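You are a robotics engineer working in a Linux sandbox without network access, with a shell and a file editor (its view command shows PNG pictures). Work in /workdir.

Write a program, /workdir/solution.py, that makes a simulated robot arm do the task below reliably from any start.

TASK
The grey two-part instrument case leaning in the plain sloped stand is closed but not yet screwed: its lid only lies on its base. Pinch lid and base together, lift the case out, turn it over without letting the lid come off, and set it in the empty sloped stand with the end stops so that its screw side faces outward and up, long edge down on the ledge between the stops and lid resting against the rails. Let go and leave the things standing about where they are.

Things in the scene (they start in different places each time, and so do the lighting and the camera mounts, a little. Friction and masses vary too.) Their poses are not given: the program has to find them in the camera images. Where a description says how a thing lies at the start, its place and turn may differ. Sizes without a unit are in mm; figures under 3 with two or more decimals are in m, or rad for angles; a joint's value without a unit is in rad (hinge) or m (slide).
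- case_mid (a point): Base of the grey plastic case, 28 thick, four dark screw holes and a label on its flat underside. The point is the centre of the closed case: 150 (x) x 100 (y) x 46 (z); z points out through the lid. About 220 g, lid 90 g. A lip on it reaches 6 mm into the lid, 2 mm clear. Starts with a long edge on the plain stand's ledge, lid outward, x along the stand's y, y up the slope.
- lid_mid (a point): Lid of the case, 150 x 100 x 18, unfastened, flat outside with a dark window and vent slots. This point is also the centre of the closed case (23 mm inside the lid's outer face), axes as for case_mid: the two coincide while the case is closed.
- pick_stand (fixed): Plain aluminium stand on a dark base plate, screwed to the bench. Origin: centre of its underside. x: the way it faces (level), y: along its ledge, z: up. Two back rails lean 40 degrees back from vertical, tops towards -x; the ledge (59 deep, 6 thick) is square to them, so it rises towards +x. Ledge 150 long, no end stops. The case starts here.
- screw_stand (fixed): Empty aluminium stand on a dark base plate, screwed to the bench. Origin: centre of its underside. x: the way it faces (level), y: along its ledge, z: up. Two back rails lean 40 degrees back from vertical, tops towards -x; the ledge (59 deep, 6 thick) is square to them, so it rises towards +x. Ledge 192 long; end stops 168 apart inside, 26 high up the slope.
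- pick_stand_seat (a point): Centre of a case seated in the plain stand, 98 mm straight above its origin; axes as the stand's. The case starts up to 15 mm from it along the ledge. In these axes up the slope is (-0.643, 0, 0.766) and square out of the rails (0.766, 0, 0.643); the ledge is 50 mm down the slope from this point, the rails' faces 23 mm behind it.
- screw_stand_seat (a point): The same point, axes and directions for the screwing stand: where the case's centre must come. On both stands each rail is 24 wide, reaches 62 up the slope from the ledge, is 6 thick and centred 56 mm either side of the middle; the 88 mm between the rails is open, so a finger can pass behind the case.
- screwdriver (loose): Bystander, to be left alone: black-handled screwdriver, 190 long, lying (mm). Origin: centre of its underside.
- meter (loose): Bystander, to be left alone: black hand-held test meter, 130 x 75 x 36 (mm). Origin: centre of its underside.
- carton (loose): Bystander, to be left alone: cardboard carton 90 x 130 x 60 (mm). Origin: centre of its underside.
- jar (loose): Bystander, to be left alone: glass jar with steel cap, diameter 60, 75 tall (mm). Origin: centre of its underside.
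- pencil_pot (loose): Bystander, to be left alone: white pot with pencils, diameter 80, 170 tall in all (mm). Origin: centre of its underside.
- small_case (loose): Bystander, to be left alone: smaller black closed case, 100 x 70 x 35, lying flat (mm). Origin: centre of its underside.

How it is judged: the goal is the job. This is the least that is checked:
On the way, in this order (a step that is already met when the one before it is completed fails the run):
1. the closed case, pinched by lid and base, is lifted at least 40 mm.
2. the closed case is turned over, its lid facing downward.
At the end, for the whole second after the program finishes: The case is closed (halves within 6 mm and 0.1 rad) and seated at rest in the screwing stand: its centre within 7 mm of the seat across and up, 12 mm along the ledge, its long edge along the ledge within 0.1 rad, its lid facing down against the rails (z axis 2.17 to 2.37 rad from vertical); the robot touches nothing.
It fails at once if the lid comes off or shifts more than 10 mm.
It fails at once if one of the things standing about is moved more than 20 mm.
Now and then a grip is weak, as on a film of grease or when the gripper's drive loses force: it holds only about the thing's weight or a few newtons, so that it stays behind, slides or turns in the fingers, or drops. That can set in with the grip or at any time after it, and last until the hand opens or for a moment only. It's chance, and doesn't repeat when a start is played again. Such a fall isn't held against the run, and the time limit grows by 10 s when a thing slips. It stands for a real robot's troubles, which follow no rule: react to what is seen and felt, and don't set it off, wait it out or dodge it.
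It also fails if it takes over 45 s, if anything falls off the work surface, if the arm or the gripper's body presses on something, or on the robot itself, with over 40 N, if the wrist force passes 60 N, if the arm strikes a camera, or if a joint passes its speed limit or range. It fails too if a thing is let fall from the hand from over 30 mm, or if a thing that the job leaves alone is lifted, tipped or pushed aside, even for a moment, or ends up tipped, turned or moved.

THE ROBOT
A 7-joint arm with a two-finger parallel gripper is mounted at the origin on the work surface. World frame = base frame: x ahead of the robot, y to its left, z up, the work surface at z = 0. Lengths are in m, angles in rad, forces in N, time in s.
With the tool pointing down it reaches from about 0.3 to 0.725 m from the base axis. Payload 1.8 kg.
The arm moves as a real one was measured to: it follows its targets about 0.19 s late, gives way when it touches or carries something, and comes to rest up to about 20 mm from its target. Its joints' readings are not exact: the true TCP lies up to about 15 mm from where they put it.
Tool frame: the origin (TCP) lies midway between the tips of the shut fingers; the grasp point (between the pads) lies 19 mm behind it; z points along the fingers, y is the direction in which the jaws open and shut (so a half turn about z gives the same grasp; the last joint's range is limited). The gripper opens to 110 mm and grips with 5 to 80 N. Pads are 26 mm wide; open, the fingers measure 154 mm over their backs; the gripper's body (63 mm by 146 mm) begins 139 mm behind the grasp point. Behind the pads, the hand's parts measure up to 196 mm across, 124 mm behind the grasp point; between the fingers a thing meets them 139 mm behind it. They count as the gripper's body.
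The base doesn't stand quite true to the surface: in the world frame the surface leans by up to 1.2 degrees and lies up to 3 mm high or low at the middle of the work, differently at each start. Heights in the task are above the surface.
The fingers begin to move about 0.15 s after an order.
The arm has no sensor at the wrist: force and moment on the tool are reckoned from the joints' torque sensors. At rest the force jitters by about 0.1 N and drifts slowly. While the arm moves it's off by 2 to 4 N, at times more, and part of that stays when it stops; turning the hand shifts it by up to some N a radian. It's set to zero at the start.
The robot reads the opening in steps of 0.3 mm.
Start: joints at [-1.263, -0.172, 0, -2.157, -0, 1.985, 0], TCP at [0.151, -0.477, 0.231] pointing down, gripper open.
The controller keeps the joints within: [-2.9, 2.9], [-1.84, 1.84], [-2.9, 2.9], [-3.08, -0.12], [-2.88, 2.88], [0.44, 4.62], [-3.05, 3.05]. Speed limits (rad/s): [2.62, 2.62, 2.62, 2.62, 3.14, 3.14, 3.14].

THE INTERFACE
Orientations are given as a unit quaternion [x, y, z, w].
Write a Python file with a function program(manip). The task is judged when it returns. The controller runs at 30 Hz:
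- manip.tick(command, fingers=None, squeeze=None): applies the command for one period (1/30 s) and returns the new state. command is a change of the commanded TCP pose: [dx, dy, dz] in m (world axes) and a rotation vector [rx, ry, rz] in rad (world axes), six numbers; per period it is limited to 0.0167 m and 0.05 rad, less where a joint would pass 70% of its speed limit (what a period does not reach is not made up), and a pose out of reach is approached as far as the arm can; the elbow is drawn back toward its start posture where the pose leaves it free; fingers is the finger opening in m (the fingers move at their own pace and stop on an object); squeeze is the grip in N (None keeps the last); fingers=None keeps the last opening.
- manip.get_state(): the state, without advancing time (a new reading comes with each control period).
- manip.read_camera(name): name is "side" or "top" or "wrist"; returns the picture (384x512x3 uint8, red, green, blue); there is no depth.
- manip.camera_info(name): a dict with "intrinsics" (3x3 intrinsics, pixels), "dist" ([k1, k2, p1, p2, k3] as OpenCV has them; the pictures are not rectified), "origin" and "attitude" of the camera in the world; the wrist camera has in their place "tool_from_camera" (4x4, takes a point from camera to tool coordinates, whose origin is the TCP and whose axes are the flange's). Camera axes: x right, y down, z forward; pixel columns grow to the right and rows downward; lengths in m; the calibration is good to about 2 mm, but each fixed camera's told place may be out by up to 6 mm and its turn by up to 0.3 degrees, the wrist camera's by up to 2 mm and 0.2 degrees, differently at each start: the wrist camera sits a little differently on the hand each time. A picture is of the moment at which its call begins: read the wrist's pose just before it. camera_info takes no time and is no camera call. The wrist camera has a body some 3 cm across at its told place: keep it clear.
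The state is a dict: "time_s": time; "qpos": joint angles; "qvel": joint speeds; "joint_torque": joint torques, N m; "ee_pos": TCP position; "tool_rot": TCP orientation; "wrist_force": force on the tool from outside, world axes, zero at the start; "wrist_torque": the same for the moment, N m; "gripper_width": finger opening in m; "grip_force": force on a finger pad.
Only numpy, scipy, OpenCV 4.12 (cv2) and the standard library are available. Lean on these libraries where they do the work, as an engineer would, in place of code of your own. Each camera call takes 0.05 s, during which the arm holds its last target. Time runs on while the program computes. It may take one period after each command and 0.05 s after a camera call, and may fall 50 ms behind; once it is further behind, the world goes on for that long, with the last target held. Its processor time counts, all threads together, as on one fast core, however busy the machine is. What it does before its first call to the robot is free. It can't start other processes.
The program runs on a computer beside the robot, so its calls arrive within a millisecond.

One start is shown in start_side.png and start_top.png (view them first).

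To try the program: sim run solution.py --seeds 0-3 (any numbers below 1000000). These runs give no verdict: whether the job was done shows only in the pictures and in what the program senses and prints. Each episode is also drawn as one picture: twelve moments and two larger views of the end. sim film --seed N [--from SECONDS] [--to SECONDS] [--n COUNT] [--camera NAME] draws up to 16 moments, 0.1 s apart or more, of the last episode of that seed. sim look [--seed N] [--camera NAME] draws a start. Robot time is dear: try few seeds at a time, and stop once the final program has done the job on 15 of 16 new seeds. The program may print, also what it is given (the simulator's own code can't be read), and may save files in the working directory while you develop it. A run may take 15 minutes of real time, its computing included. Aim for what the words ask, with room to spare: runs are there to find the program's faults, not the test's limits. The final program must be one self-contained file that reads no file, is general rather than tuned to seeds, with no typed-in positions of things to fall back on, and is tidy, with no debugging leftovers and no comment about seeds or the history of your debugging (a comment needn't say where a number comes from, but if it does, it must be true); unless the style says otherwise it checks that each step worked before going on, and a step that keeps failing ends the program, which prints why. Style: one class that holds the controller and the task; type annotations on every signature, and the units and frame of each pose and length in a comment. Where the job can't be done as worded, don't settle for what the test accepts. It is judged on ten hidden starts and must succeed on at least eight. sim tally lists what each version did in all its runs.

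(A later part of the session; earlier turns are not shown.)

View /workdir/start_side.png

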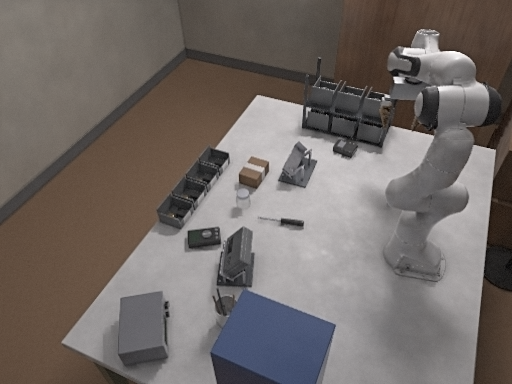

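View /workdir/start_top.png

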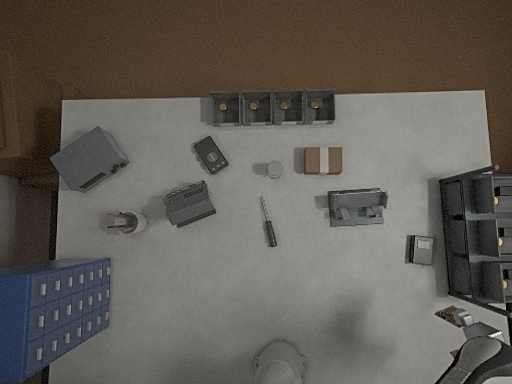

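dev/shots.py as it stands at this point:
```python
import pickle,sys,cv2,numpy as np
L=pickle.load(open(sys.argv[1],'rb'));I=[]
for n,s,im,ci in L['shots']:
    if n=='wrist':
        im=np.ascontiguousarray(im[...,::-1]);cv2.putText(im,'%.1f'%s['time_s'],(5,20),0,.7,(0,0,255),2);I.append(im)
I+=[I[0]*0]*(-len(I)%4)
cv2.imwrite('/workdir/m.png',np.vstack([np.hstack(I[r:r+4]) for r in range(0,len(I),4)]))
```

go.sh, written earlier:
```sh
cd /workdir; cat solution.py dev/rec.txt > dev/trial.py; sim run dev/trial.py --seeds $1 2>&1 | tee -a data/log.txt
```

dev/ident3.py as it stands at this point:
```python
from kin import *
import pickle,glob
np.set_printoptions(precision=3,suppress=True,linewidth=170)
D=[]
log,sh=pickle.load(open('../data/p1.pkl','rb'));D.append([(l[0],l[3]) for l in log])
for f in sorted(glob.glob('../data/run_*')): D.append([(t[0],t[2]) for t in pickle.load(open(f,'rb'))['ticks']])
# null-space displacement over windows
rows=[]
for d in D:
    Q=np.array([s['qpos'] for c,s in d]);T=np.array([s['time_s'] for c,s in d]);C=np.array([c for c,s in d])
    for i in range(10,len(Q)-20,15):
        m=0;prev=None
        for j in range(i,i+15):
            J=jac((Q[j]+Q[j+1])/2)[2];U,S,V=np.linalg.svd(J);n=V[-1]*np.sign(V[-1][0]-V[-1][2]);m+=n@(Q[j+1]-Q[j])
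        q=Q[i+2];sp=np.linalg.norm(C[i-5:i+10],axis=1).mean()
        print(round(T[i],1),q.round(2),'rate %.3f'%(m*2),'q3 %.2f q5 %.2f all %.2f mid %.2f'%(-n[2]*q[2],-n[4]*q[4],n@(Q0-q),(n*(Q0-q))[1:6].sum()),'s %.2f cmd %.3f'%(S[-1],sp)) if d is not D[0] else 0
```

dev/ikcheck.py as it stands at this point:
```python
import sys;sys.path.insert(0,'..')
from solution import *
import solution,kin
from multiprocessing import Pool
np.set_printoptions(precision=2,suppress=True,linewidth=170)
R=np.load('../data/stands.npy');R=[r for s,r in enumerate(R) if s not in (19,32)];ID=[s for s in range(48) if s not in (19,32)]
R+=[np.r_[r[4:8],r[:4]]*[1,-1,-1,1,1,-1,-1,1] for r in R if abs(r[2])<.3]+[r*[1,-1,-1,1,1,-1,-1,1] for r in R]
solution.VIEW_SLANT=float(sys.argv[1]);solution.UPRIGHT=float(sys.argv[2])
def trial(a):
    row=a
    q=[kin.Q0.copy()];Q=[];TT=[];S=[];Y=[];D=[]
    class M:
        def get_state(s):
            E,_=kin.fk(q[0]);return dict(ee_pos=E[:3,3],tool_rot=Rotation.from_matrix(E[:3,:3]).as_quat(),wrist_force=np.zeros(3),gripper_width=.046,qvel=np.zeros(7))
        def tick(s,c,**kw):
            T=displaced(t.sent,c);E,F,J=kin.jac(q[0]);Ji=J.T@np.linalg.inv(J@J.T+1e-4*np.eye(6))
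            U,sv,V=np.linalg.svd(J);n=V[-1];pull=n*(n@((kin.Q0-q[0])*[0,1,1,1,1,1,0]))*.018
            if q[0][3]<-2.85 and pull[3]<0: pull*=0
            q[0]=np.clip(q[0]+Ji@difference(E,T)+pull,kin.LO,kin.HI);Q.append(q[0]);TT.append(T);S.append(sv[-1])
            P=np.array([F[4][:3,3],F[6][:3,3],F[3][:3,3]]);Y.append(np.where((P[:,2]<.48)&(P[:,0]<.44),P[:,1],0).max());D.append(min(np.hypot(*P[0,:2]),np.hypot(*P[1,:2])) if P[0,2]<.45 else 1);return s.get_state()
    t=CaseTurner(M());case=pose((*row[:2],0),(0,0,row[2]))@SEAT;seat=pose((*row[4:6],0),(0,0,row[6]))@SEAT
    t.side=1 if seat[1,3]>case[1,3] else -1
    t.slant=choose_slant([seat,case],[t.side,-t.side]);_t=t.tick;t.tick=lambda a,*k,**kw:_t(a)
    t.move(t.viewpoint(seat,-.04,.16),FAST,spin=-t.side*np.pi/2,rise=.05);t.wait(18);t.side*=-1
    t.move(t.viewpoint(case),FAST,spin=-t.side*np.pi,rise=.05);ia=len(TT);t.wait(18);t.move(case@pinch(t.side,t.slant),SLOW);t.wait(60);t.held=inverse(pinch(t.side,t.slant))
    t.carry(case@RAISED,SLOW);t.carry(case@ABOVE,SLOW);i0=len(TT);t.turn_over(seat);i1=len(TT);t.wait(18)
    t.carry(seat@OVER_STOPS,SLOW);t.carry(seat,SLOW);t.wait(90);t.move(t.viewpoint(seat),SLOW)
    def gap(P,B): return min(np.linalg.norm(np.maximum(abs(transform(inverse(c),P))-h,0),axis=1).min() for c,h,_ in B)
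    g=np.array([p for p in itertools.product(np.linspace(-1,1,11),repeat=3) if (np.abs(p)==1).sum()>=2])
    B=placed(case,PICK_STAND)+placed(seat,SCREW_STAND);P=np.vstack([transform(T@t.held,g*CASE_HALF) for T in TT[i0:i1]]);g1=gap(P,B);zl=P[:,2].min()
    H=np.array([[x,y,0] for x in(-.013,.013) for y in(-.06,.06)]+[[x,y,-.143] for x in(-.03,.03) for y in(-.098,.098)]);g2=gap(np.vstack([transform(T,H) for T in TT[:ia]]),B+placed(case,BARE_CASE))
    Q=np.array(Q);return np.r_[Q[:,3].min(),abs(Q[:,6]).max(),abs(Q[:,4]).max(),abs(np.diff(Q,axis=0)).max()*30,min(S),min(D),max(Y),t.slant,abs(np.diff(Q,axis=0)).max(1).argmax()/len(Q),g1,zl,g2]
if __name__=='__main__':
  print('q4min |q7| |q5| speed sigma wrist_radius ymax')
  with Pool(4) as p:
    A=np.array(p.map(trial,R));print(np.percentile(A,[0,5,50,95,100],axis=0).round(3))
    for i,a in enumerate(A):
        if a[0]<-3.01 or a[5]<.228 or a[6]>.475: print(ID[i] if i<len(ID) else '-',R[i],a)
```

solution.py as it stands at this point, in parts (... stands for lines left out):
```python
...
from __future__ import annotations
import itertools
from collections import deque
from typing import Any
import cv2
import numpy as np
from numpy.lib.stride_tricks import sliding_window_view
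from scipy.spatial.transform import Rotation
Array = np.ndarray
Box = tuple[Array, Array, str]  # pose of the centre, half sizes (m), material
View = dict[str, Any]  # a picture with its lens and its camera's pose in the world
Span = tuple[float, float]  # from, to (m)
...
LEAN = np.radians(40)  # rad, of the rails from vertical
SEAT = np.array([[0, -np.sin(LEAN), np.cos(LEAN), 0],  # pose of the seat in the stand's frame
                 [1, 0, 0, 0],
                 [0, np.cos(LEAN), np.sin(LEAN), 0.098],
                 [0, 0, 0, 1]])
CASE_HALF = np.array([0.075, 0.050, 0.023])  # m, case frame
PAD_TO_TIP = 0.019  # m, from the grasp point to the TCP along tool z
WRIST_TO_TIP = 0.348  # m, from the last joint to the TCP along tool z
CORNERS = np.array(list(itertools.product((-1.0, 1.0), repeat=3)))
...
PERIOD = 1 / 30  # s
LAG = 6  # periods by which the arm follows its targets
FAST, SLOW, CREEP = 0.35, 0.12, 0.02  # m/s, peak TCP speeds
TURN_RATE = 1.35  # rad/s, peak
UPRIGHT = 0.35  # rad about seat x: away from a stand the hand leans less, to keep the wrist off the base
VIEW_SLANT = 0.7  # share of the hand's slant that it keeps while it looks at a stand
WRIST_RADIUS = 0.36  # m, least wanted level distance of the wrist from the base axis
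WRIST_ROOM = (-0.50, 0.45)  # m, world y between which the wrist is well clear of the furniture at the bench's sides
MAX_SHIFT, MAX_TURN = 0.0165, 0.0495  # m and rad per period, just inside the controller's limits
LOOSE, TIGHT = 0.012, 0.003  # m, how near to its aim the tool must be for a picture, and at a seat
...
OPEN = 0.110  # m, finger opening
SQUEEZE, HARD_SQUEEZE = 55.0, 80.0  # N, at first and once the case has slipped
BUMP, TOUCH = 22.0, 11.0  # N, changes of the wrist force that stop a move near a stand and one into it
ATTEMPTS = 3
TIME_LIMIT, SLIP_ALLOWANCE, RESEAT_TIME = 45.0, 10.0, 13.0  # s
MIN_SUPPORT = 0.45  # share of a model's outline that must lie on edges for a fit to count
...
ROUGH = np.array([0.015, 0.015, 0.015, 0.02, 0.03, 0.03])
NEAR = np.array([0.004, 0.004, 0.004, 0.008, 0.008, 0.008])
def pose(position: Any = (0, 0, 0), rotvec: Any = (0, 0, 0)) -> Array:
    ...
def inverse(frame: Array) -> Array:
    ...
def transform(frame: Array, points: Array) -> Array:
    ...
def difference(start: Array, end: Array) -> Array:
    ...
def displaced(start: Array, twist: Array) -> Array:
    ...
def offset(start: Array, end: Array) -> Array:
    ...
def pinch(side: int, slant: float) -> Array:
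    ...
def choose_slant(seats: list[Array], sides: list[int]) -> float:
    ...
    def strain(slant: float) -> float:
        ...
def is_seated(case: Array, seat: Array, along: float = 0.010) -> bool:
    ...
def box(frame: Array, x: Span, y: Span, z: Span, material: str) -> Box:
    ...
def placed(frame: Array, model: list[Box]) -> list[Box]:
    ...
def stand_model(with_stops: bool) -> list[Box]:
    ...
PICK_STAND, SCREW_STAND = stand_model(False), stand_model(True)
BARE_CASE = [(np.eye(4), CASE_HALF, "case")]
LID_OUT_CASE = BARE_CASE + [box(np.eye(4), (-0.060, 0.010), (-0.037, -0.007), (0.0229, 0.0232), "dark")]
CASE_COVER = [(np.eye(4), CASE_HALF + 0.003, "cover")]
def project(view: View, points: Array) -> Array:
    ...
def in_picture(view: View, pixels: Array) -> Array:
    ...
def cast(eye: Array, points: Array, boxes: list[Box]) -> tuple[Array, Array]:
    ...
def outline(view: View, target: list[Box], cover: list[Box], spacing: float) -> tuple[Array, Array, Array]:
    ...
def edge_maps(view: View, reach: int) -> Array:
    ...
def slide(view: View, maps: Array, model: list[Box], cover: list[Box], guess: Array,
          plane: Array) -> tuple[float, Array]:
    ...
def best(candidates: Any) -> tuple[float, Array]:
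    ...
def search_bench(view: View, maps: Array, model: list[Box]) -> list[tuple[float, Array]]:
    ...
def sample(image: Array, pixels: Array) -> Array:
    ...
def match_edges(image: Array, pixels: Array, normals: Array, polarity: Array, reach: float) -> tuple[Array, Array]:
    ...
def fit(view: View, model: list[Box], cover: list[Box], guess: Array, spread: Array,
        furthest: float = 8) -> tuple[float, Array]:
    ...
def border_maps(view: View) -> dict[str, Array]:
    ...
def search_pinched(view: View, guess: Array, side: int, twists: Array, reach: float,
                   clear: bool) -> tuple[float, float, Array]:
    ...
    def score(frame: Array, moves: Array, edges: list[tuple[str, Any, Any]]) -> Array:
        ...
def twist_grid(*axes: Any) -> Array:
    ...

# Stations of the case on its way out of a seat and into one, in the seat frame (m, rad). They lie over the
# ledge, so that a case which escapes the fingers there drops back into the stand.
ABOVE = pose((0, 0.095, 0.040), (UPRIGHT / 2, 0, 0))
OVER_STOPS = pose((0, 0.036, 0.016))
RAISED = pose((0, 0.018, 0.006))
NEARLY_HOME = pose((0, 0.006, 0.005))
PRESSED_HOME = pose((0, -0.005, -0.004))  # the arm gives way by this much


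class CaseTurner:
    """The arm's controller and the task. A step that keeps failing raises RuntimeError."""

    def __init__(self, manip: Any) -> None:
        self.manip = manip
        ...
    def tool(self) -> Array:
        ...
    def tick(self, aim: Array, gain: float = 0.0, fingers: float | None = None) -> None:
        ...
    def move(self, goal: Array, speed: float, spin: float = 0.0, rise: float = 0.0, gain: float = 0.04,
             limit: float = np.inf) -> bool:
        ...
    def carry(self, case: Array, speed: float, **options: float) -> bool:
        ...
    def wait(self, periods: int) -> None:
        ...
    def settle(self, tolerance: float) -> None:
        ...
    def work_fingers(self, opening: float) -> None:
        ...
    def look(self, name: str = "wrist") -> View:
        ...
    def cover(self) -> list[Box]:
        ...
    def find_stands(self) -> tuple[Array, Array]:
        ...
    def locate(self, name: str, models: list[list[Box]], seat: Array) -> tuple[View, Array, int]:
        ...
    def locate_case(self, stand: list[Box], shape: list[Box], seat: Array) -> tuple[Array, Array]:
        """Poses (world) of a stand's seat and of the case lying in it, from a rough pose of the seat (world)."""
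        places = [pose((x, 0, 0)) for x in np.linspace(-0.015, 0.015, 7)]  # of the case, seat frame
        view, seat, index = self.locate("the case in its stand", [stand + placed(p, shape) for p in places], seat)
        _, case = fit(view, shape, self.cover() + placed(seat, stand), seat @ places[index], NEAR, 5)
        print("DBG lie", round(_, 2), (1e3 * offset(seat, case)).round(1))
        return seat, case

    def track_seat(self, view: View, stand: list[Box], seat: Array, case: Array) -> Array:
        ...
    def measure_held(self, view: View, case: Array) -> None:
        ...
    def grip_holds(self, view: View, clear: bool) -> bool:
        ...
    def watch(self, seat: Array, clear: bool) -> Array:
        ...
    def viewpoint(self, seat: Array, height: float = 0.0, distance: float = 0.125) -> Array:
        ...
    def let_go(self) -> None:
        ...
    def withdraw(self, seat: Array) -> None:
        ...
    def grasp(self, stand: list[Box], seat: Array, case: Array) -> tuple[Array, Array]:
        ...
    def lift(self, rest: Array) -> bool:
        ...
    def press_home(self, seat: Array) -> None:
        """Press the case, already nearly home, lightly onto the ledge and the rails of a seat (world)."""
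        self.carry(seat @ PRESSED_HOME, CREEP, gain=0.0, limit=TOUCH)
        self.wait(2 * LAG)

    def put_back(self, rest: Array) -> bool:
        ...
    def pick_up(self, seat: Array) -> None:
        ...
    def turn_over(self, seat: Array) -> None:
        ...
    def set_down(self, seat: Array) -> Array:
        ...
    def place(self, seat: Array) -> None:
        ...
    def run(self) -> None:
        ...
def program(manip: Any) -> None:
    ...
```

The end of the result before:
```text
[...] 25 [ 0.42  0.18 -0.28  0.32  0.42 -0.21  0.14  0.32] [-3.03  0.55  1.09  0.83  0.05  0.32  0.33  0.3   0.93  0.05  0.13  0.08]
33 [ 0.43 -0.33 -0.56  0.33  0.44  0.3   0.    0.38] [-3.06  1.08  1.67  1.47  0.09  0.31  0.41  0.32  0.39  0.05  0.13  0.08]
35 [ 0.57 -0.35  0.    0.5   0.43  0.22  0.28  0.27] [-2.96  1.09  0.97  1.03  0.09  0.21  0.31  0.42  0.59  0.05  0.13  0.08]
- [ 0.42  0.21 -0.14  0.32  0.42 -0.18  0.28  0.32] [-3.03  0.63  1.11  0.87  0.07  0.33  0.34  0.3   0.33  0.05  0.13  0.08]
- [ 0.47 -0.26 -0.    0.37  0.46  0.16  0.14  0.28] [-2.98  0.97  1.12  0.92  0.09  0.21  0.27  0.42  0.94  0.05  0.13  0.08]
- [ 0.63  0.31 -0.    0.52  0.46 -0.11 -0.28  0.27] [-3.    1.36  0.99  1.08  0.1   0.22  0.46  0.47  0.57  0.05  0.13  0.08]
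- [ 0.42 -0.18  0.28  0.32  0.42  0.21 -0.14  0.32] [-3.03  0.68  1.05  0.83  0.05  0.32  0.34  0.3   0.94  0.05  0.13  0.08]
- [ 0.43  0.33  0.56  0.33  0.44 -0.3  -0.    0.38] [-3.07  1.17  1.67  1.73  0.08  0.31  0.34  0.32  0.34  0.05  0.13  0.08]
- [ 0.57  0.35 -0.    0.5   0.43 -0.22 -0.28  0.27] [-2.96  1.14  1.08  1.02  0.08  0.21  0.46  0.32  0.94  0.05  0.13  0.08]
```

```bash
cd /workdir/dev; cat >> kin.py <<'E'
def selfgap(F):
    s=np.linspace(-1,1,9)[:,None]
    A=np.vstack([F[1][:3,3]+.07*s*F[1][:3,2],[[0,0,z] for z in(.2,.25,.3)]])
    B=np.vstack([F[5][:3,3]+.04*s*F[5][:3,2],F[6][:3,3]+(.04+.06*s)*F[6][:3,2],F[5][:3,3]+(.06+.06*s)*-F[4][:3,2]])
    return np.linalg.norm(A[:,None]-B,axis=2).min()
E
python3 - <<'E'
import pickle,kin,numpy as np,glob
for f in sorted(glob.glob('../data/run_*')):
    L=pickle.load(open(f,'rb'));g=np.array([kin.selfgap(kin.fk(t[2]['qpos'])[1]) for t in L['ticks']]);print(f,g.min().round(3))
    if '137195' in f: print([(round(t[2]['time_s'],1),round(x,3)) for t,x in list(zip(L['ticks'],g.tolist()))[-170::8]])
E
sed -i 's/D.append(min(np.hypot(\*P\[0,:2\]),np.hypot(\*P\[1,:2\])) if P\[0,2\]<.45 else 1)/D.append(kin.selfgap(F))/; s/a\[5\]<.228/a[5]<.19/' ikcheck.py; OMP_NUM_THREADS=1 python3 ikcheck.py .7 .35
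```

```text
../data/run_1799220829724102584.pkl 0.158
../data/run_1799220845799258282.pkl 0.141
../data/run_1799221137195887225.pkl 0.142
[(22.9, 0.173), (23.2, 0.165), (23.5, 0.163), (23.7, 0.163), (24.0, 0.163), (24.4, 0.162), (24.6, 0.157), (24.9, 0.146), (25.2, 0.148), (25.4, 0.151), (25.7, 0.164), (26.0, 0.17), (26.3, 0.17), (26.6, 0.168), (26.9, 0.162), (27.1, 0.161), (27.5, 0.161), (27.7, 0.153), (28.0, 0.149), (28.3, 0.148), (28.5, 0.143), (28.8, 0.143)]
../data/run_1799221142414845018.pkl 0.262
../data/run_1799221145639628054.pkl 0.241
../data/run_1799221400495686531.pkl 0.178
../data/run_1799221405764574760.pkl 0.265
../data/run_1799221410513878527.pkl 0.24
../data/run_1799221582138140732.pkl 0.18
../data/run_1799221584202613509.pkl 0.278
../data/run_1799221584841473495.pkl 0.192
../data/run_1799221587204285295.pkl 0.215
q4min |q7| |q5| speed sigma wrist_radius ymax
[[-3.08  0.38  0.88  0.75  0.01  0.14  0.    0.15  0.03  0.04  0.13  0.07]
 [-2.99  0.51  1.01  0.79  0.05  0.18  0.21  0.3   0.32  0.05  0.13  0.07]
 [-2.85  0.88  1.4   0.99  0.08  0.23  0.32  0.3   0.63  0.05  0.13  0.08]
 [-2.6   1.18  1.71  1.72  0.12  0.3   0.45  0.57  0.94  0.05  0.13  0.08]
 [-2.52  1.36  1.91  5.55  0.14  0.32  0.47  0.6   0.95  0.05  0.13  0.09]]
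2 [ 0.5   0.3   0.28  0.38  0.51 -0.08 -0.28  0.31] [-2.93  1.13  1.26  0.85  0.09  0.18  0.44  0.6   0.57  0.05  0.13  0.07]
6 [ 0.47  0.26  0.    0.37  0.46 -0.16 -0.14  0.28] [-2.98  0.91  1.15  0.9   0.09  0.19  0.4   0.42  0.94  0.05  0.13  0.08]
20 [ 0.63 -0.31  0.    0.52  0.46  0.11  0.28  0.27] [-2.92  1.19  0.89  1.17  0.09  0.16  0.25  0.6   0.6   0.05  0.13  0.07]
25 [ 0.42  0.18 -0.28  0.32  0.42 -0.21  0.14  0.32] [-3.03  0.49  1.1   0.76  0.05  0.18  0.33  0.3   0.56  0.05  0.13  0.08]
33 [ 0.43 -0.33 -0.56  0.33  0.44  0.3   0.    0.38] [-3.07  1.01  1.67  1.36  0.09  0.17  0.41  0.32  0.39  0.05  0.13  0.08]
35 [ 0.57 -0.35  0.    0.5   0.43  0.22  0.28  0.27] [-2.96  1.08  0.99  1.02  0.09  0.18  0.31  0.42  0.59  0.05  0.13  0.08]
- [ 0.46 -0.11 -0.28  0.27  0.63  0.31 -0.    0.52] [-2.92  1.09  1.32  1.3   0.05  0.17  0.46  0.47  0.4   0.05  0.13  0.08]
- [ 0.42  0.21 -0.14  0.32  0.42 -0.18  0.28  0.32] [-3.04  0.58  1.11  0.78  0.08  0.18  0.34  0.3   0.33  0.05  0.13  0.08]
- [ 0.5  -0.3  -0.28  0.38  0.51  0.08  0.28  0.31] [-2.93  1.14  1.23  0.87  0.09  0.18  0.22  0.6   0.59  0.05  0.13  0.07]
- [ 0.47 -0.26 -0.    0.37  0.46  0.16  0.14  0.28] [-2.98  0.94  1.13  0.89  0.09  0.19  0.27  0.42  0.94  0.05  0.13  0.08]
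- [ 0.63  0.31 -0.    0.52  0.46 -0.11 -0.28  0.27] [-3.    1.35  1.02  1.08  0.1   0.14  0.46  0.47  0.57  0.05  0.13  0.08]
- [ 0.42 -0.18  0.28  0.32  0.42  0.21 -0.14  0.32] [-3.03  0.64  1.05  0.86  0.05  0.18  0.34  0.3   0.03  0.05  0.13  0.08]
- [ 0.43  0.33  0.56  0.33  0.44 -0.3  -0.    0.38] [-3.08  1.16  1.66  1.66  0.06  0.18  0.32  0.32  0.34  0.05  0.13  0.08]
- [ 0.57  0.35 -0.    0.5   0.43 -0.22 -0.28  0.27] [-2.97  1.14  1.1   0.98  0.08  0.16  0.46  0.32  0.94  0.05  0.13  0.08]
```

```bash
cd /workdir; sed -i 's/^ABOVE = .*/ABOVE = pose((0, 0.090, 0.058), (0.2, 0, 0))/; s/^OVER_STOPS = .*/OVER_STOPS = pose((0, 0.038, 0.022), (0.06, 0, 0))/' solution.py; cd dev; OMP_NUM_THREADS=1 python3 ikcheck.py .7 .35; bash go.sh 20,33,50,51 | grep -v "DBG held\|DBG miss"
```

```text
q4min |q7| |q5| speed sigma wrist_radius ymax
[[-3.    0.33  0.89  0.64  0.01  0.16  0.    0.15  0.03  0.04  0.14  0.07]
 [-2.91  0.47  1.08  0.78  0.06  0.2   0.21  0.3   0.14  0.05  0.14  0.07]
 [-2.77  0.87  1.42  0.99  0.1   0.25  0.32  0.3   0.59  0.06  0.14  0.08]
 [-2.55  1.15  1.71  1.49  0.14  0.32  0.45  0.57  0.94  0.06  0.14  0.08]
 [-2.44  1.36  1.91  8.69  0.16  0.35  0.46  0.6   0.95  0.06  0.14  0.09]]
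20 [ 0.63 -0.31  0.    0.52  0.46  0.11  0.28  0.27] [-2.87  1.04  0.89  1.14  0.09  0.18  0.25  0.6   0.59  0.06  0.14  0.07]
- [ 0.46 -0.11 -0.28  0.27  0.63  0.31 -0.    0.52] [-2.88  1.09  1.32  1.3   0.05  0.17  0.39  0.47  0.4   0.06  0.14  0.08]
- [ 0.63  0.31 -0.    0.52  0.46 -0.11 -0.28  0.27] [-2.95  1.13  1.02  1.06  0.08  0.16  0.46  0.47  0.57  0.06  0.14  0.08]
- [ 0.57  0.35 -0.    0.5   0.43 -0.22 -0.28  0.27] [-2.9   1.04  1.1   1.    0.08  0.17  0.46  0.32  0.94  0.06  0.14  0.08]
seed 20: ran (29.89 s, 1.89 s of it while the program computed)
  peaks (forces smoothed over 0.04 s; joint_speed as a share of its limit): {'wrist_N': 5.94, 'joint_speed': 0.37}
  printed:
    DBG slant 0.6
    DBG the screwing stand 4.6 0.78 [ -1.2  -6.8   6.7 -16.7  13.2 -19.8] [0.52]
    DBG the case in its stand 9.2 0.85 [-5.6  5.4 -7.2  4.5 21.5 -3.1] [0.31, 0.33, 0.34, 0.41, 0.43, 0.42, 0.39]
    DBG lie 0.83 [ 4.9  0.8  0.2  5.   1.  -1.4]
    DBG seat 12.6 0.63 [ 4.3  0.3  2.8 -0.7  4.6  2.2] case in seat [ 0.5 -0.2 -2.8  0.7 -4.6 -2.2] F [-1.3  2.5 -1.5]
    DBG ref 13.2 0.5 [ 4.3 -0.8 -0.1 10.7 -0.3  3.9] [ 1.7 -0.8 -0.4 -0.  -0.  -7.7]
    DBG seat 19.6 0.88 [ 5.5  3.2 -0.2 -2.   3.7  5.2] case in seat [ -9.2  89.9  57.1 208.5  44.6 -26.6] F [-3.4  0.1 -1.7]
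    DBG seat 21.6 0.9 [ 2.9  1.5 -1.7 -3.   1.6  2.1] case in seat [-2.6 36.9 21.2 66.2  0.4 -6.7] F [-4.3 -0.1 -3.7]
    DBG seat 23.0 0.85 [ 0.3 -0.3 -1.7  1.6  0.4 -0.8] case in seat [-1.1  6.5  7.3 -3.7 -0.8 -2.1] F [-5.   0.1 -2. ]
    DBG seat 24.9 0.88 [-0.  -0.1 -0.4  0.9  0.1 -0.8] case in seat [ -1.5  -0.2   1.1 -16.3   5.3  15.4] F [-4.2  7.  -1.4]
    DBG the case in its stand 28.3 0.71 [ -5.   -2.3   4.5  -8.7  -0.6 -11.3] [0.38, 0.42, 0.46, 0.44, 0.41, 0.4, 0.38]
    DBG lie 0.88 [-4.   0.5  0.3  0.3 -2.6 -0.3]
    Done: the case is seated in the screwing stand, screw side out.
    qmin [-1.26 -1.15 -0.33 -2.88 -0.64  1.77 -0.99] qmax [ 0.21  0.63  1.51 -1.38  0.89  2.97  0.57]
    data/run_1799221891270955041.pkl
seed 33: ran (30.64 s, 1.97 s of it while the program computed)
  peaks (forces smoothed over 0.04 s; joint_speed as a share of its limit): {'wrist_N': 4.17, 'joint_speed': 0.41}
  printed:
    DBG slant 0.3
    DBG the screwing stand 5.3 0.87 [ -4.3  -6.8  11.3  -8.2 -28.6 -31.2] [0.52]
    DBG the case in its stand 9.6 0.82 [ -4.9  -2.    2.6  13.1  -2.2 -48.6] [0.36, 0.4, 0.39, 0.34, 0.34, 0.3, 0.29]
    DBG lie 0.87 [-10.1   1.7   0.6   1.7  -2.8   3.2]
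    DBG seat 13.0 0.82 [4.1 3.8 2.4 2.8 7.7 4.2] case in seat [-14.2  -3.7  -2.5  -2.8  -7.7  -4.2] F [-1.3  0.5 -1.7]
    DBG ref 13.6 0.46 [5.3 5.9 1.2 7.7 6.5 6.1] [ 6.4  4.3  0.  -0.  -6.  12.8]
    DBG seat 20.2 0.91 [ 2.1  0.5 -0.5  0.6  4.4  3.6] case in seat [  6.9  85.   55.2 226.3  17.9  -9.4] F [-1.3 -3.1 -4.1]
    DBG seat 22.1 0.93 [ 2.3  2.8 -0.9 -2.4  3.8  4.6] case in seat [ -3.1  33.6  21.4  67.4  -0.2 -11.7] F [-2.1 -2.7 -2.7]
    DBG seat 24.1 0.9 [ 0.3 -0.3 -1.1  1.9  3.   1.8] case in seat [ 0.2  4.8  5.3 -3.8 -3.9 -1.5] F [-2.1 -2.2 -4.3]
    DBG seat 26.0 0.9 [-0.2 -0.2 -0.3  0.1  0.4  0.8] case in seat [  1.6   0.    2.2 -10.4   0.4   1.1] F [-2.4 -0.3 -4.2]
    DBG the case in its stand 29.0 0.72 [ -3.3  -4.    2.7  -3.   -5.1 -17.9] [0.34, 0.36, 0.39, 0.41, 0.4, 0.39, 0.38]
    DBG lie 0.68 [ 1.4  1.9  0.7  2.5 -1.8  1.2]
    Done: the case is seated in the screwing stand, screw side out.
    qmin [-1.26 -1.21 -0.41 -2.98 -1.21  1.79 -0.6 ] qmax [ 0.87  0.07  0.88 -2.16  1.63  2.76  0.99]
    data/run_1799221895625628545.pkl
seed 50: ran (29.21 s, 1.76 s of it while the program computed)
  peaks (forces smoothed over 0.04 s; joint_speed as a share of its limit): {'wrist_N': 4.09, 'joint_speed': 0.27}
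  printed:
    DBG slant 0.5249999999999999
    DBG the screwing stand 2.8 0.92 [ -0.8  -4.5  -6.3  26.2 -29.5 -19.2] [0.55]
    DBG the case in its stand 7.1 0.77 [-1.5 -5.5 13.  -8.   3.  12.6] [0.3, 0.31, 0.33, 0.35, 0.37, 0.41, 0.4]
    DBG lie 0.89 [10.9  1.   0.4  0.  -1.6  2.5]
    DBG seat 10.4 0.92 [ 0.7  0.4 -1.9  1.8  5.2  5. ] case in seat [10.2 -0.4  2.  -1.8 -5.2 -5. ] F [-4.  -0.5  4. ]
    DBG seat 11.8 0.94 [ 0.1 -0.   0.   0.3  1.1  1. ] case in seat [10.8 -0.   0.  -0.3 -1.1 -1. ] F [-3.  -0.8  4.1]
    DBG ref 12.5 0.48 [ 0.5 -0.7  1.   1.9  5.8  3.9] [ -1.   -1.6   0.6   0.1 -12.  -14.5]
    DBG seat 18.9 0.93 [0.8 1.1 0.3 2.7 3.6 1.2] case in seat [ -8.3  86.4  53.2 223.1 -19.3  -3.3] F [-0.1 -3.6 -1.3]
    DBG seat 20.8 0.91 [ 2.7 -1.1  0.9 -0.7  2.8  2.7] case in seat [-1.3 38.4 19.3 67.1 -8.5  8.7] F [ 1.2 -4.7 -1.3]
    DBG seat 22.8 0.87 [ 0.2 -0.5  1.2  1.  -1.1  2.8] case in seat [-0.   3.9  2.8 -4.7 -2.1 -1.9] F [-0.3 -3.7 -1.1]
    DBG seat 24.6 0.76 [ 0.7  0.1  0.  -0.6 -0.5  3.1] case in seat [ -2.4   1.9   4.1 -12.2  -5.2  -7.3] F [-0.9 -0.2 -1.4]
    DBG the case in its stand 27.6 0.82 [ -5.6   0.1  -2.5  -3.1 -10.2  -1.8] [0.46, 0.45, 0.47, 0.48, 0.44, 0.43, 0.42]
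    DBG lie 0.66 [-1.2  1.1  0.4  3.1 -0.2 -0.5]
    Done: the case is seated in the screwing stand, screw side out.
    qmin [-1.26 -0.65 -0.92 -2.78 -1.64  1.87 -1.01] qmax [ 0.55  0.3   0.6  -2.16  1.01  2.79  0.34]
    data/run_1799221896451820656.pkl
seed 51: ran (30.95 s, 1.83 s of it while the program computed)
  peaks (forces smoothed over 0.04 s; joint_speed as a share of its limit): {'wrist_N': 17.62, 'joint_speed': 0.37}
  printed:
    DBG slant 0.6
    DBG the screwing stand 4.8 0.93 [-13.3  -6.1   2.9 -25.3 -14.5 -38.3] [0.58]
    DBG the case in its stand 9.2 0.73 [-21.8  -8.9   4.8 -13.4  21.7 -18.4] [0.36, 0.36, 0.38, 0.39, 0.44, 0.46, 0.45]
    DBG lie 0.85 [10.3  1.1  0.2  2.8 -3.3  5.7]
    DBG seat 12.6 0.62 [ 6.2  0.9 -1.3  3.4  4.6  6.7] case in seat [ 4.1 -0.9  1.3 -3.4 -4.6 -6.7] F [-0.4  0.2 -1. ]
    DBG seat 13.3 0.68 [-1.1  0.1  0.2  3.  -0.1  5.6] case in seat [11.4 -0.2 -0.2 -3.   0.1 -5.6] F [ 0.9  2.2 -1.2]
    DBG ref 13.9 0.51 [-0.4  0.9 -0.3  9.9 -6.3  5.8] [ 5.3  3.2  1.2 -0.2 -6.  55.8]
    DBG seat 20.6 0.9 [ 3.2  1.3 -0.3  0.7  2.4  8.2] case in seat [ -0.2  86.   58.7 217.8  17.1   6.5] F [ 1.7 -1.5 -3.3]
    DBG seat 22.3 0.89 [ 1.7  0.9 -1.1 -1.8  1.7  4. ] case in seat [ -3.7  38.6  22.9  66.9  -1.  -10.7] F [ 1.3 -2.1 -1.1]
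    DBG seat 24.4 0.89 [ 0.4  1.  -1.2  1.5  0.3 -0.9] case in seat [ -0.5   4.7   8.4 -13.2  -7.    0.6] F [ 2.3 -2.1 -3.2]
    DBG seat 26.0 0.86 [ 0.5  0.2 -0.   2.5  3.2 -2. ] case in seat [ -0.2  -0.2   2.2 -12.3  -8.3  17.8] F [ 4.9 19.1 -0.3]
    DBG the case in its stand 29.4 0.81 [ -5.3  -2.3   2.6  -9.5  -4.1 -12.6] [0.42, 0.45, 0.47, 0.47, 0.44, 0.43, 0.42]
    DBG lie 0.77 [ 0.5  1.5  0.5  1.9 -0.8  0.6]
    Done: the case is seated in the screwing stand, screw side out.
    qmin [-1.26 -0.96 -0.48 -2.91 -1.14  1.99 -0.82] qmax [ 0.08 -0.02  1.68 -2.16  1.7   2.86  1.  ]
    data/run_1799221893448426278.pkl
seed 20 drawn, picture: /workdir/pics/film_19_20.png
seed 33 drawn, picture: /workdir/pics/film_19_33.png
seed 50 drawn, picture: /workdir/pics/film_19_50.png
seed 51 drawn, picture: /workdir/pics/film_19_51.png
4 run
```

```bash
cd /workdir; python3 - <<'E'
s=open('solution.py').read()
s=s.replace('''PRESSED_HOME = pose((0, -0.005, -0.004))  # the arm gives way by this much
''','''ON_RAILS = pose((0, 0.004, -0.006))  # the arm gives way where these two reach into the stand
ON_LEDGE = pose((0, -0.004, -0.006))
''')
s=s.replace('''lightly onto the ledge and the rails of a seat (world)."""
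        self.carry(seat @ PRESSED_HOME, CREEP, gain=0.0, limit=TOUCH)
''','''lightly onto the rails and then the ledge of a seat (world)."""
        self.carry(seat @ ON_RAILS, 2 * CREEP, gain=0.0, limit=TOUCH / 2)
        self.carry(seat @ ON_LEDGE, CREEP, gain=0.0, limit=TOUCH / 2)
''')
s=s.replace('''        _, case = fit(view, shape, self.cover() + placed(seat, stand), seat @ places[index], NEAR, 5)
        print("DBG lie", round(_, 2), (1e3 * offset(seat, case)).round(1))
''','''        support, case = fit(view, shape, self.cover() + placed(seat, stand), seat @ places[index], NEAR, 5)
        print("DBG lie", round(support, 2), (1e3 * offset(seat, case)).round(1))
        if support < MIN_SUPPORT:
            _, case, _ = self.locate("the case", [shape], case)
''')
open('solution.py','w').write(s)
r=open('dev/rec.txt').read()
r=r.replace("            st = manip.tick(c,","""            w = manip.get_state()['gripper_width']; now = manip.get_state()['time_s']
            if fingers == 0.0 and 'closed' not in L: L['closed'] = now
            if fingers and 'closed' in L: L['opened'] = True
            if 'closed' in L and 'opened' not in L and now > L['closed'] + T0:
                fingers = WIDTH if now < L['closed'] + T1 else 0.0
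            st = manip.tick(c,""")
for n,p in dict(a=(0,99,.0463),b=(4.6,4.75,.047),c=(1.9,2.15,.048)).items():
    open(f'dev/emu_{n}.py','w').write(s+'\nT0,T1,WIDTH=%r,%r,%r\n'%p+r)
E
for p in a:52 b:53 c:54; do sim run dev/emu_${p%:*}.py --seeds ${p#*:} | grep -v "DBG miss"; done
```

```text
seed 52: ran (35.65 s, 1.98 s of it while the program computed)
  peaks (forces smoothed over 0.04 s; joint_speed as a share of its limit): {'wrist_N': 7.31, 'joint_speed': 0.36}
  printed:
    DBG slant 0.35
    DBG the screwing stand 4.9 0.71 [ -0.9  -5.3   9.  -12.4 -18.9 -17.2] [0.45]
    DBG the case in its stand 8.7 0.74 [-14.2  -4.2  -2.4   1.3  -6.2 -27.9] [0.37, 0.38, 0.39, 0.4, 0.4, 0.44, 0.42]
    DBG lie 0.88 [10.3  1.6  0.5  3.1 -4.1  6.5]
    DBG seat 12.1 0.61 [ 4.8  0.5 -0.6  0.8  4.6 11.6] case in seat [  5.4  -0.5   0.6  -0.8  -4.6 -11.6] F [-0.8 -1.5 -0.3]
    DBG ref 12.9 0.48 [ 4.9  3.2 -1.5  4.2  9.  11.3] [ 4.8  5.8  0.2  0.   6.  23. ]
    DBG held 13.6 0.27 0.45 [ -2.6  -8.5 -41.7] 1.2 0.046197
    The case has slipped in the fingers.
    The grip is no good; gripping anew.
    DBG held 16.2 0.3 0.46 [ 2.8 -3.2 33.3] 0.7 0.046197
    DBG seat 18.3 0.72 [-0.8  0.3  0.3  4.  -1.3  9.7] case in seat [11.1 -0.4 -0.3 -4.   1.3 -9.7] F [ 0.9 -0.5  1. ]
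    DBG ref 18.9 0.52 [ 0.3  1.5 -4.2 10.5  1.4 11.3] [-1.3  2.   0.4  0.1 -9.  -0.3]
    DBG held 19.7 0.52 0.52 [0.4 0.1 3.3] 80.0 0.043848
    DBG held 21.3 0.41 0.41 [-0.2  1.2  5. ] 80.0 0.043848
    DBG held 25.1 0.41 0.45 [ -0.6   0.1 -10. ] 80.0 0.043848
    DBG seat 25.1 0.73 [ 1.9  0.  -0.6 -1.9  2.6  3.1] case in seat [  3.5  85.3  57.4 218.9  16.9  -4.9] F [-0.7 -4.2 -0.3]
    DBG held 26.8 0.42 0.42 [0.1 0.2 1.7] 80.0 0.043848
    DBG seat 26.8 0.81 [ 2.2  3.2 -1.  -4.5  3.3  3.1] case in seat [ -3.8  33.5  21.7  69.1   3.5 -13.2] F [-0.8 -3.2 -0.8]
    DBG held 28.8 0.41 0.41 [  0.    1.6 -10. ] 80.0 0.043848
    DBG seat 28.8 0.85 [ 0.5  0.5 -1.   1.   3.5  2.9] case in seat [-0.4  2.8  4.9 -4.1  0.  -2.9] F [-0.  -3.  -0.8]
    DBG held 31.0 0.4 0.4 [ -1.1   2.1 -25. ] 80.0 0.043848
    DBG seat 31.0 0.85 [-0.   0.3 -0.2 -1.3  0.4  1.2] case in seat [ 0.5 -0.3  0.4 -7.6 -0.6  1.7] F [-0.7 -3.8 -1.2]
    DBG the case in its stand 34.0 0.75 [ -3.9  -3.8   2.5  -3.   -7.7 -13. ] [0.37, 0.38, 0.41, 0.45, 0.42, 0.41, 0.41]
    DBG lie 0.7 [ 1.   1.4  0.4  1.5 -0.5 -0.2]
    Done: the case is seated in the screwing stand, screw side out.
    qmin [-1.26 -0.88 -0.28 -2.69 -1.15  1.94 -0.47] qmax [ 0.66  0.19  0.73 -2.07  1.71  2.74  1.  ]
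    data/run_1799221969341770391.pkl
seed 52 drawn, picture: /workdir/pics/film_20_52.png
1 run
seed 53: ran (29.48 s, 1.75 s of it while the program computed)
  peaks (forces smoothed over 0.04 s; joint_speed as a share of its limit): {'wrist_N': 4.85, 'joint_speed': 0.34}
  printed:
    DBG slant 0.3
    DBG the screwing stand 5.1 0.7 [  1.5  -6.3  14.1  -2.9  -7.8 -17.4] [0.39]
    DBG the case in its stand 8.7 0.86 [ -2.3   0.9  -5.   27.2 -29.4 -22.1] [0.36, 0.39, 0.46, 0.38, 0.32, 0.31, 0.3]
    DBG lie 0.95 [-6.1  2.2  0.7  5.8  1.  -4.6]
    DBG seat 12.1 0.86 [ 5.3  1.2  4.3 -0.1  5.8  6.8] case in seat [-11.3  -1.1  -4.4   0.1  -5.8  -6.8] F [-1.3  2.1  0.7]
    DBG ref 12.7 0.42 [ 7.7  1.2  0.5 14.  -1.4 11.2] [ 6.3  0.6  0.4  0.  -3.  -3.8]
    DBG held 13.5 0.43 0.45 [ -1.2  -1.4 -23.3] 55.0 0.043848
    DBG held 15.1 0.33 0.36 [ 0.7 -0.2 15. ] 55.0 0.043848
    DBG held 18.5 0.11 0.34 [-20.8 -28.5 130. ] 54.6 0.04437
    The case has slipped in the fingers.
    DBG seat 18.5 0.8 [ 2.1 -0.6 -1.3 -1.3  2.4  3. ] case in seat [-19.7  56.3  55.1 214.1  -2.3 139.9] F [-4.2 -0.8  0.3]
    DBG held 21.0 0.31 0.4 [  2.4   3.4 -66.7] 79.5 0.043848
    DBG seat 21.0 0.9 [ 1.4  0.8  1.2 -4.7  1.   2.8] case in seat [  2.   40.6  28.1  48.6   2.9 -80.4] F [-2.7 -0.5 -0. ]
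    DBG held 23.0 0.38 0.4 [ 1.3 -3.2 31.7] 79.5 0.043848
    DBG seat 23.0 0.91 [ 0.6  1.  -1.8  0.6  1.4  3.7] case in seat [-2.1  7.4  6.6 -2.6 -1.2 -2.7] F [-3.2 -1.8 -0.2]
    DBG held 25.2 0.37 0.4 [ 2.1 -3.2 43.3] 79.5 0.043848
    DBG seat 25.2 0.87 [ 0.1  0.2 -0.3  1.   1.9  1.5] case in seat [ -2.    0.6   1.5 -12.8   7.3   0.1] F [-3.  -2.4  2.4]
    DBG the case in its stand 27.9 0.67 [ -3.3  -5.7  -0.4   1.1   2.9 -25.5] [0.36, 0.39, 0.42, 0.42, 0.39, 0.4, 0.4]
    DBG lie 0.67 [-4.4  1.   0.4  2.3 -0.1  0.8]
    Done: the case is seated in the screwing stand, screw side out.
    qmin [-1.26 -1.07 -0.38 -2.73 -1.16  1.87 -0.64] qmax [ 0.89  0.28  1.03 -1.97  0.98  2.67  0.28]
    data/run_1799222010030226324.pkl
seed 53 drawn, picture: /workdir/pics/film_21_53.png
1 run
seed 54: ran (43.06 s, 2.31 s of it while the program computed)
  peaks (forces smoothed over 0.04 s; joint_speed as a share of its limit): {'wrist_N': 11.61, 'joint_speed': 0.55}
  printed:
    DBG slant 0.3
    DBG the screwing stand 5.2 0.81 [  0.8  -4.7   7.2  -3.4 -21.5  -1.3] [0.49]
    DBG the case in its stand 9.3 0.78 [ -7.7  -0.6  -9.   13.4 -21.2 -12.7] [0.36, 0.39, 0.44, 0.44, 0.37, 0.33, 0.32]
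    DBG lie 0.8 [-0.5  1.1  0.4  3.   1.8 -3.8]
    DBG seat 12.3 0.81 [7.4 0.8 1.9 0.7 9.  6.9] case in seat [-7.9 -0.7 -2.  -0.7 -9.  -6.9] F [ 0.5 -0.1 -1.8]
    DBG seat 13.9 0.78 [ 0.1 -0.3 -0.4  1.1  3.1  2.4] case in seat [-0.7  0.3  0.4 -1.1 -3.1 -2.4] F [ 0.7 -0.9  0.1]
    DBG ref 14.5 0.47 [-0.3 -0.2  0.4  0.5  4.9  1.6] [-0.9 -0.7  1.   0.   3.   3.3]
    DBG held 15.3 0.47 0.47 [ 0.3  2.3 15. ] 55.0 0.043848
    DBG held 16.9 0.16 0.37 [ -0.3 -55.4  83.3] 53.9 0.04437
    The case has slipped in the fingers.
    The grip is no good; gripping anew.
    DBG held 20.1 0.33 0.38 [ 3.4  2.8 60. ] 78.2 0.043848
    DBG the case in its stand 22.8 0.69 [ -5.7   0.9  -2.2   2.1  -5.1 -19.3] [0.37, 0.37, 0.39, 0.4, 0.46, 0.43, 0.4]
    DBG lie 0.81 [ 5.2  0.9  0.3  3.6 -1.6  2.4]
    DBG seat 25.7 0.8 [ 6.3 -0.7  2.8  0.1  7.  10. ] case in seat [ -1.1   0.7  -2.8  -0.1  -7.  -10. ] F [ 0.5 -0.6 -1.5]
    DBG ref 26.3 0.45 [ 7.3  1.2  0.2  8.7  0.7 10.7] [ 6.4  2.8  1.  -0.  -3.  27.4]
    DBG held 27.1 0.46 0.46 [-0.2  0.3  0. ] 80.0 0.043848
    DBG held 28.6 0.52 0.55 [-0.5 -0.4 -3.3] 80.0 0.043848
    DBG held 33.0 0.54 0.55 [ 0.1 -1.5 10. ] 80.0 0.043848
    DBG seat 33.0 0.86 [ 1.4  4.2  0.2 -1.9  3.2  3. ] case in seat [  3.9  85.5  60.7 213.1   6.7  -5. ] F [ 3.4 -3.2 -1.3]
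    DBG held 35.0 0.51 0.52 [ 0.4 -0.   5. ] 80.0 0.043848
    DBG seat 35.0 0.89 [ 1.2  2.7 -2.2 -2.6  3.6  3.5] case in seat [-2.4 35.6 24.7 54.  -7.2 -8.5] F [ 4.1 -3.  -0.2]
    DBG held 36.4 0.48 0.48 [ 0.4 -0.   5. ] 80.0 0.043848
    DBG seat 36.4 0.86 [ 0.2  0.8 -0.9  0.4  0.7  3.4] case in seat [-1.4  4.4  6.8 -8.2  7.6 -9.5] F [ 5.1 -2.8 -0.9]
    DBG held 38.2 0.45 0.45 [0.4 0.  5. ] 80.0 0.043848
    DBG seat 38.2 0.79 [ 0.4  0.6 -0.2 -2.   2.8 -2.3] case in seat [-0.6  1.8  0.2 -5.6 -1.7 -4.3] F [1.7 9.7 4.2]
    DBG the case in its stand 41.4 0.79 [-3.5 -2.5  3.9 -9.5 -9.6 -8.3] [0.38, 0.39, 0.42, 0.45, 0.44, 0.43, 0.41]
    DBG lie 0.84 [ 0.4  0.9  0.3  1.3 -2.5  1.2]
    Done: the case is seated in the screwing stand, screw side out.
    qmin [-1.26 -1.13 -0.54 -2.98 -0.46  1.8  -0.47] qmax [ 0.43  0.04  1.81 -2.02  1.26  2.54  0.66]
    data/run_1799222072868948430.pkl
seed 54 drawn, picture: /workdir/pics/film_22_54.png
1 run
```

```bash
cd /workdir; python3 dev/shots.py data/run_1799222010030226324.pkl
```

View /workdir/m.png

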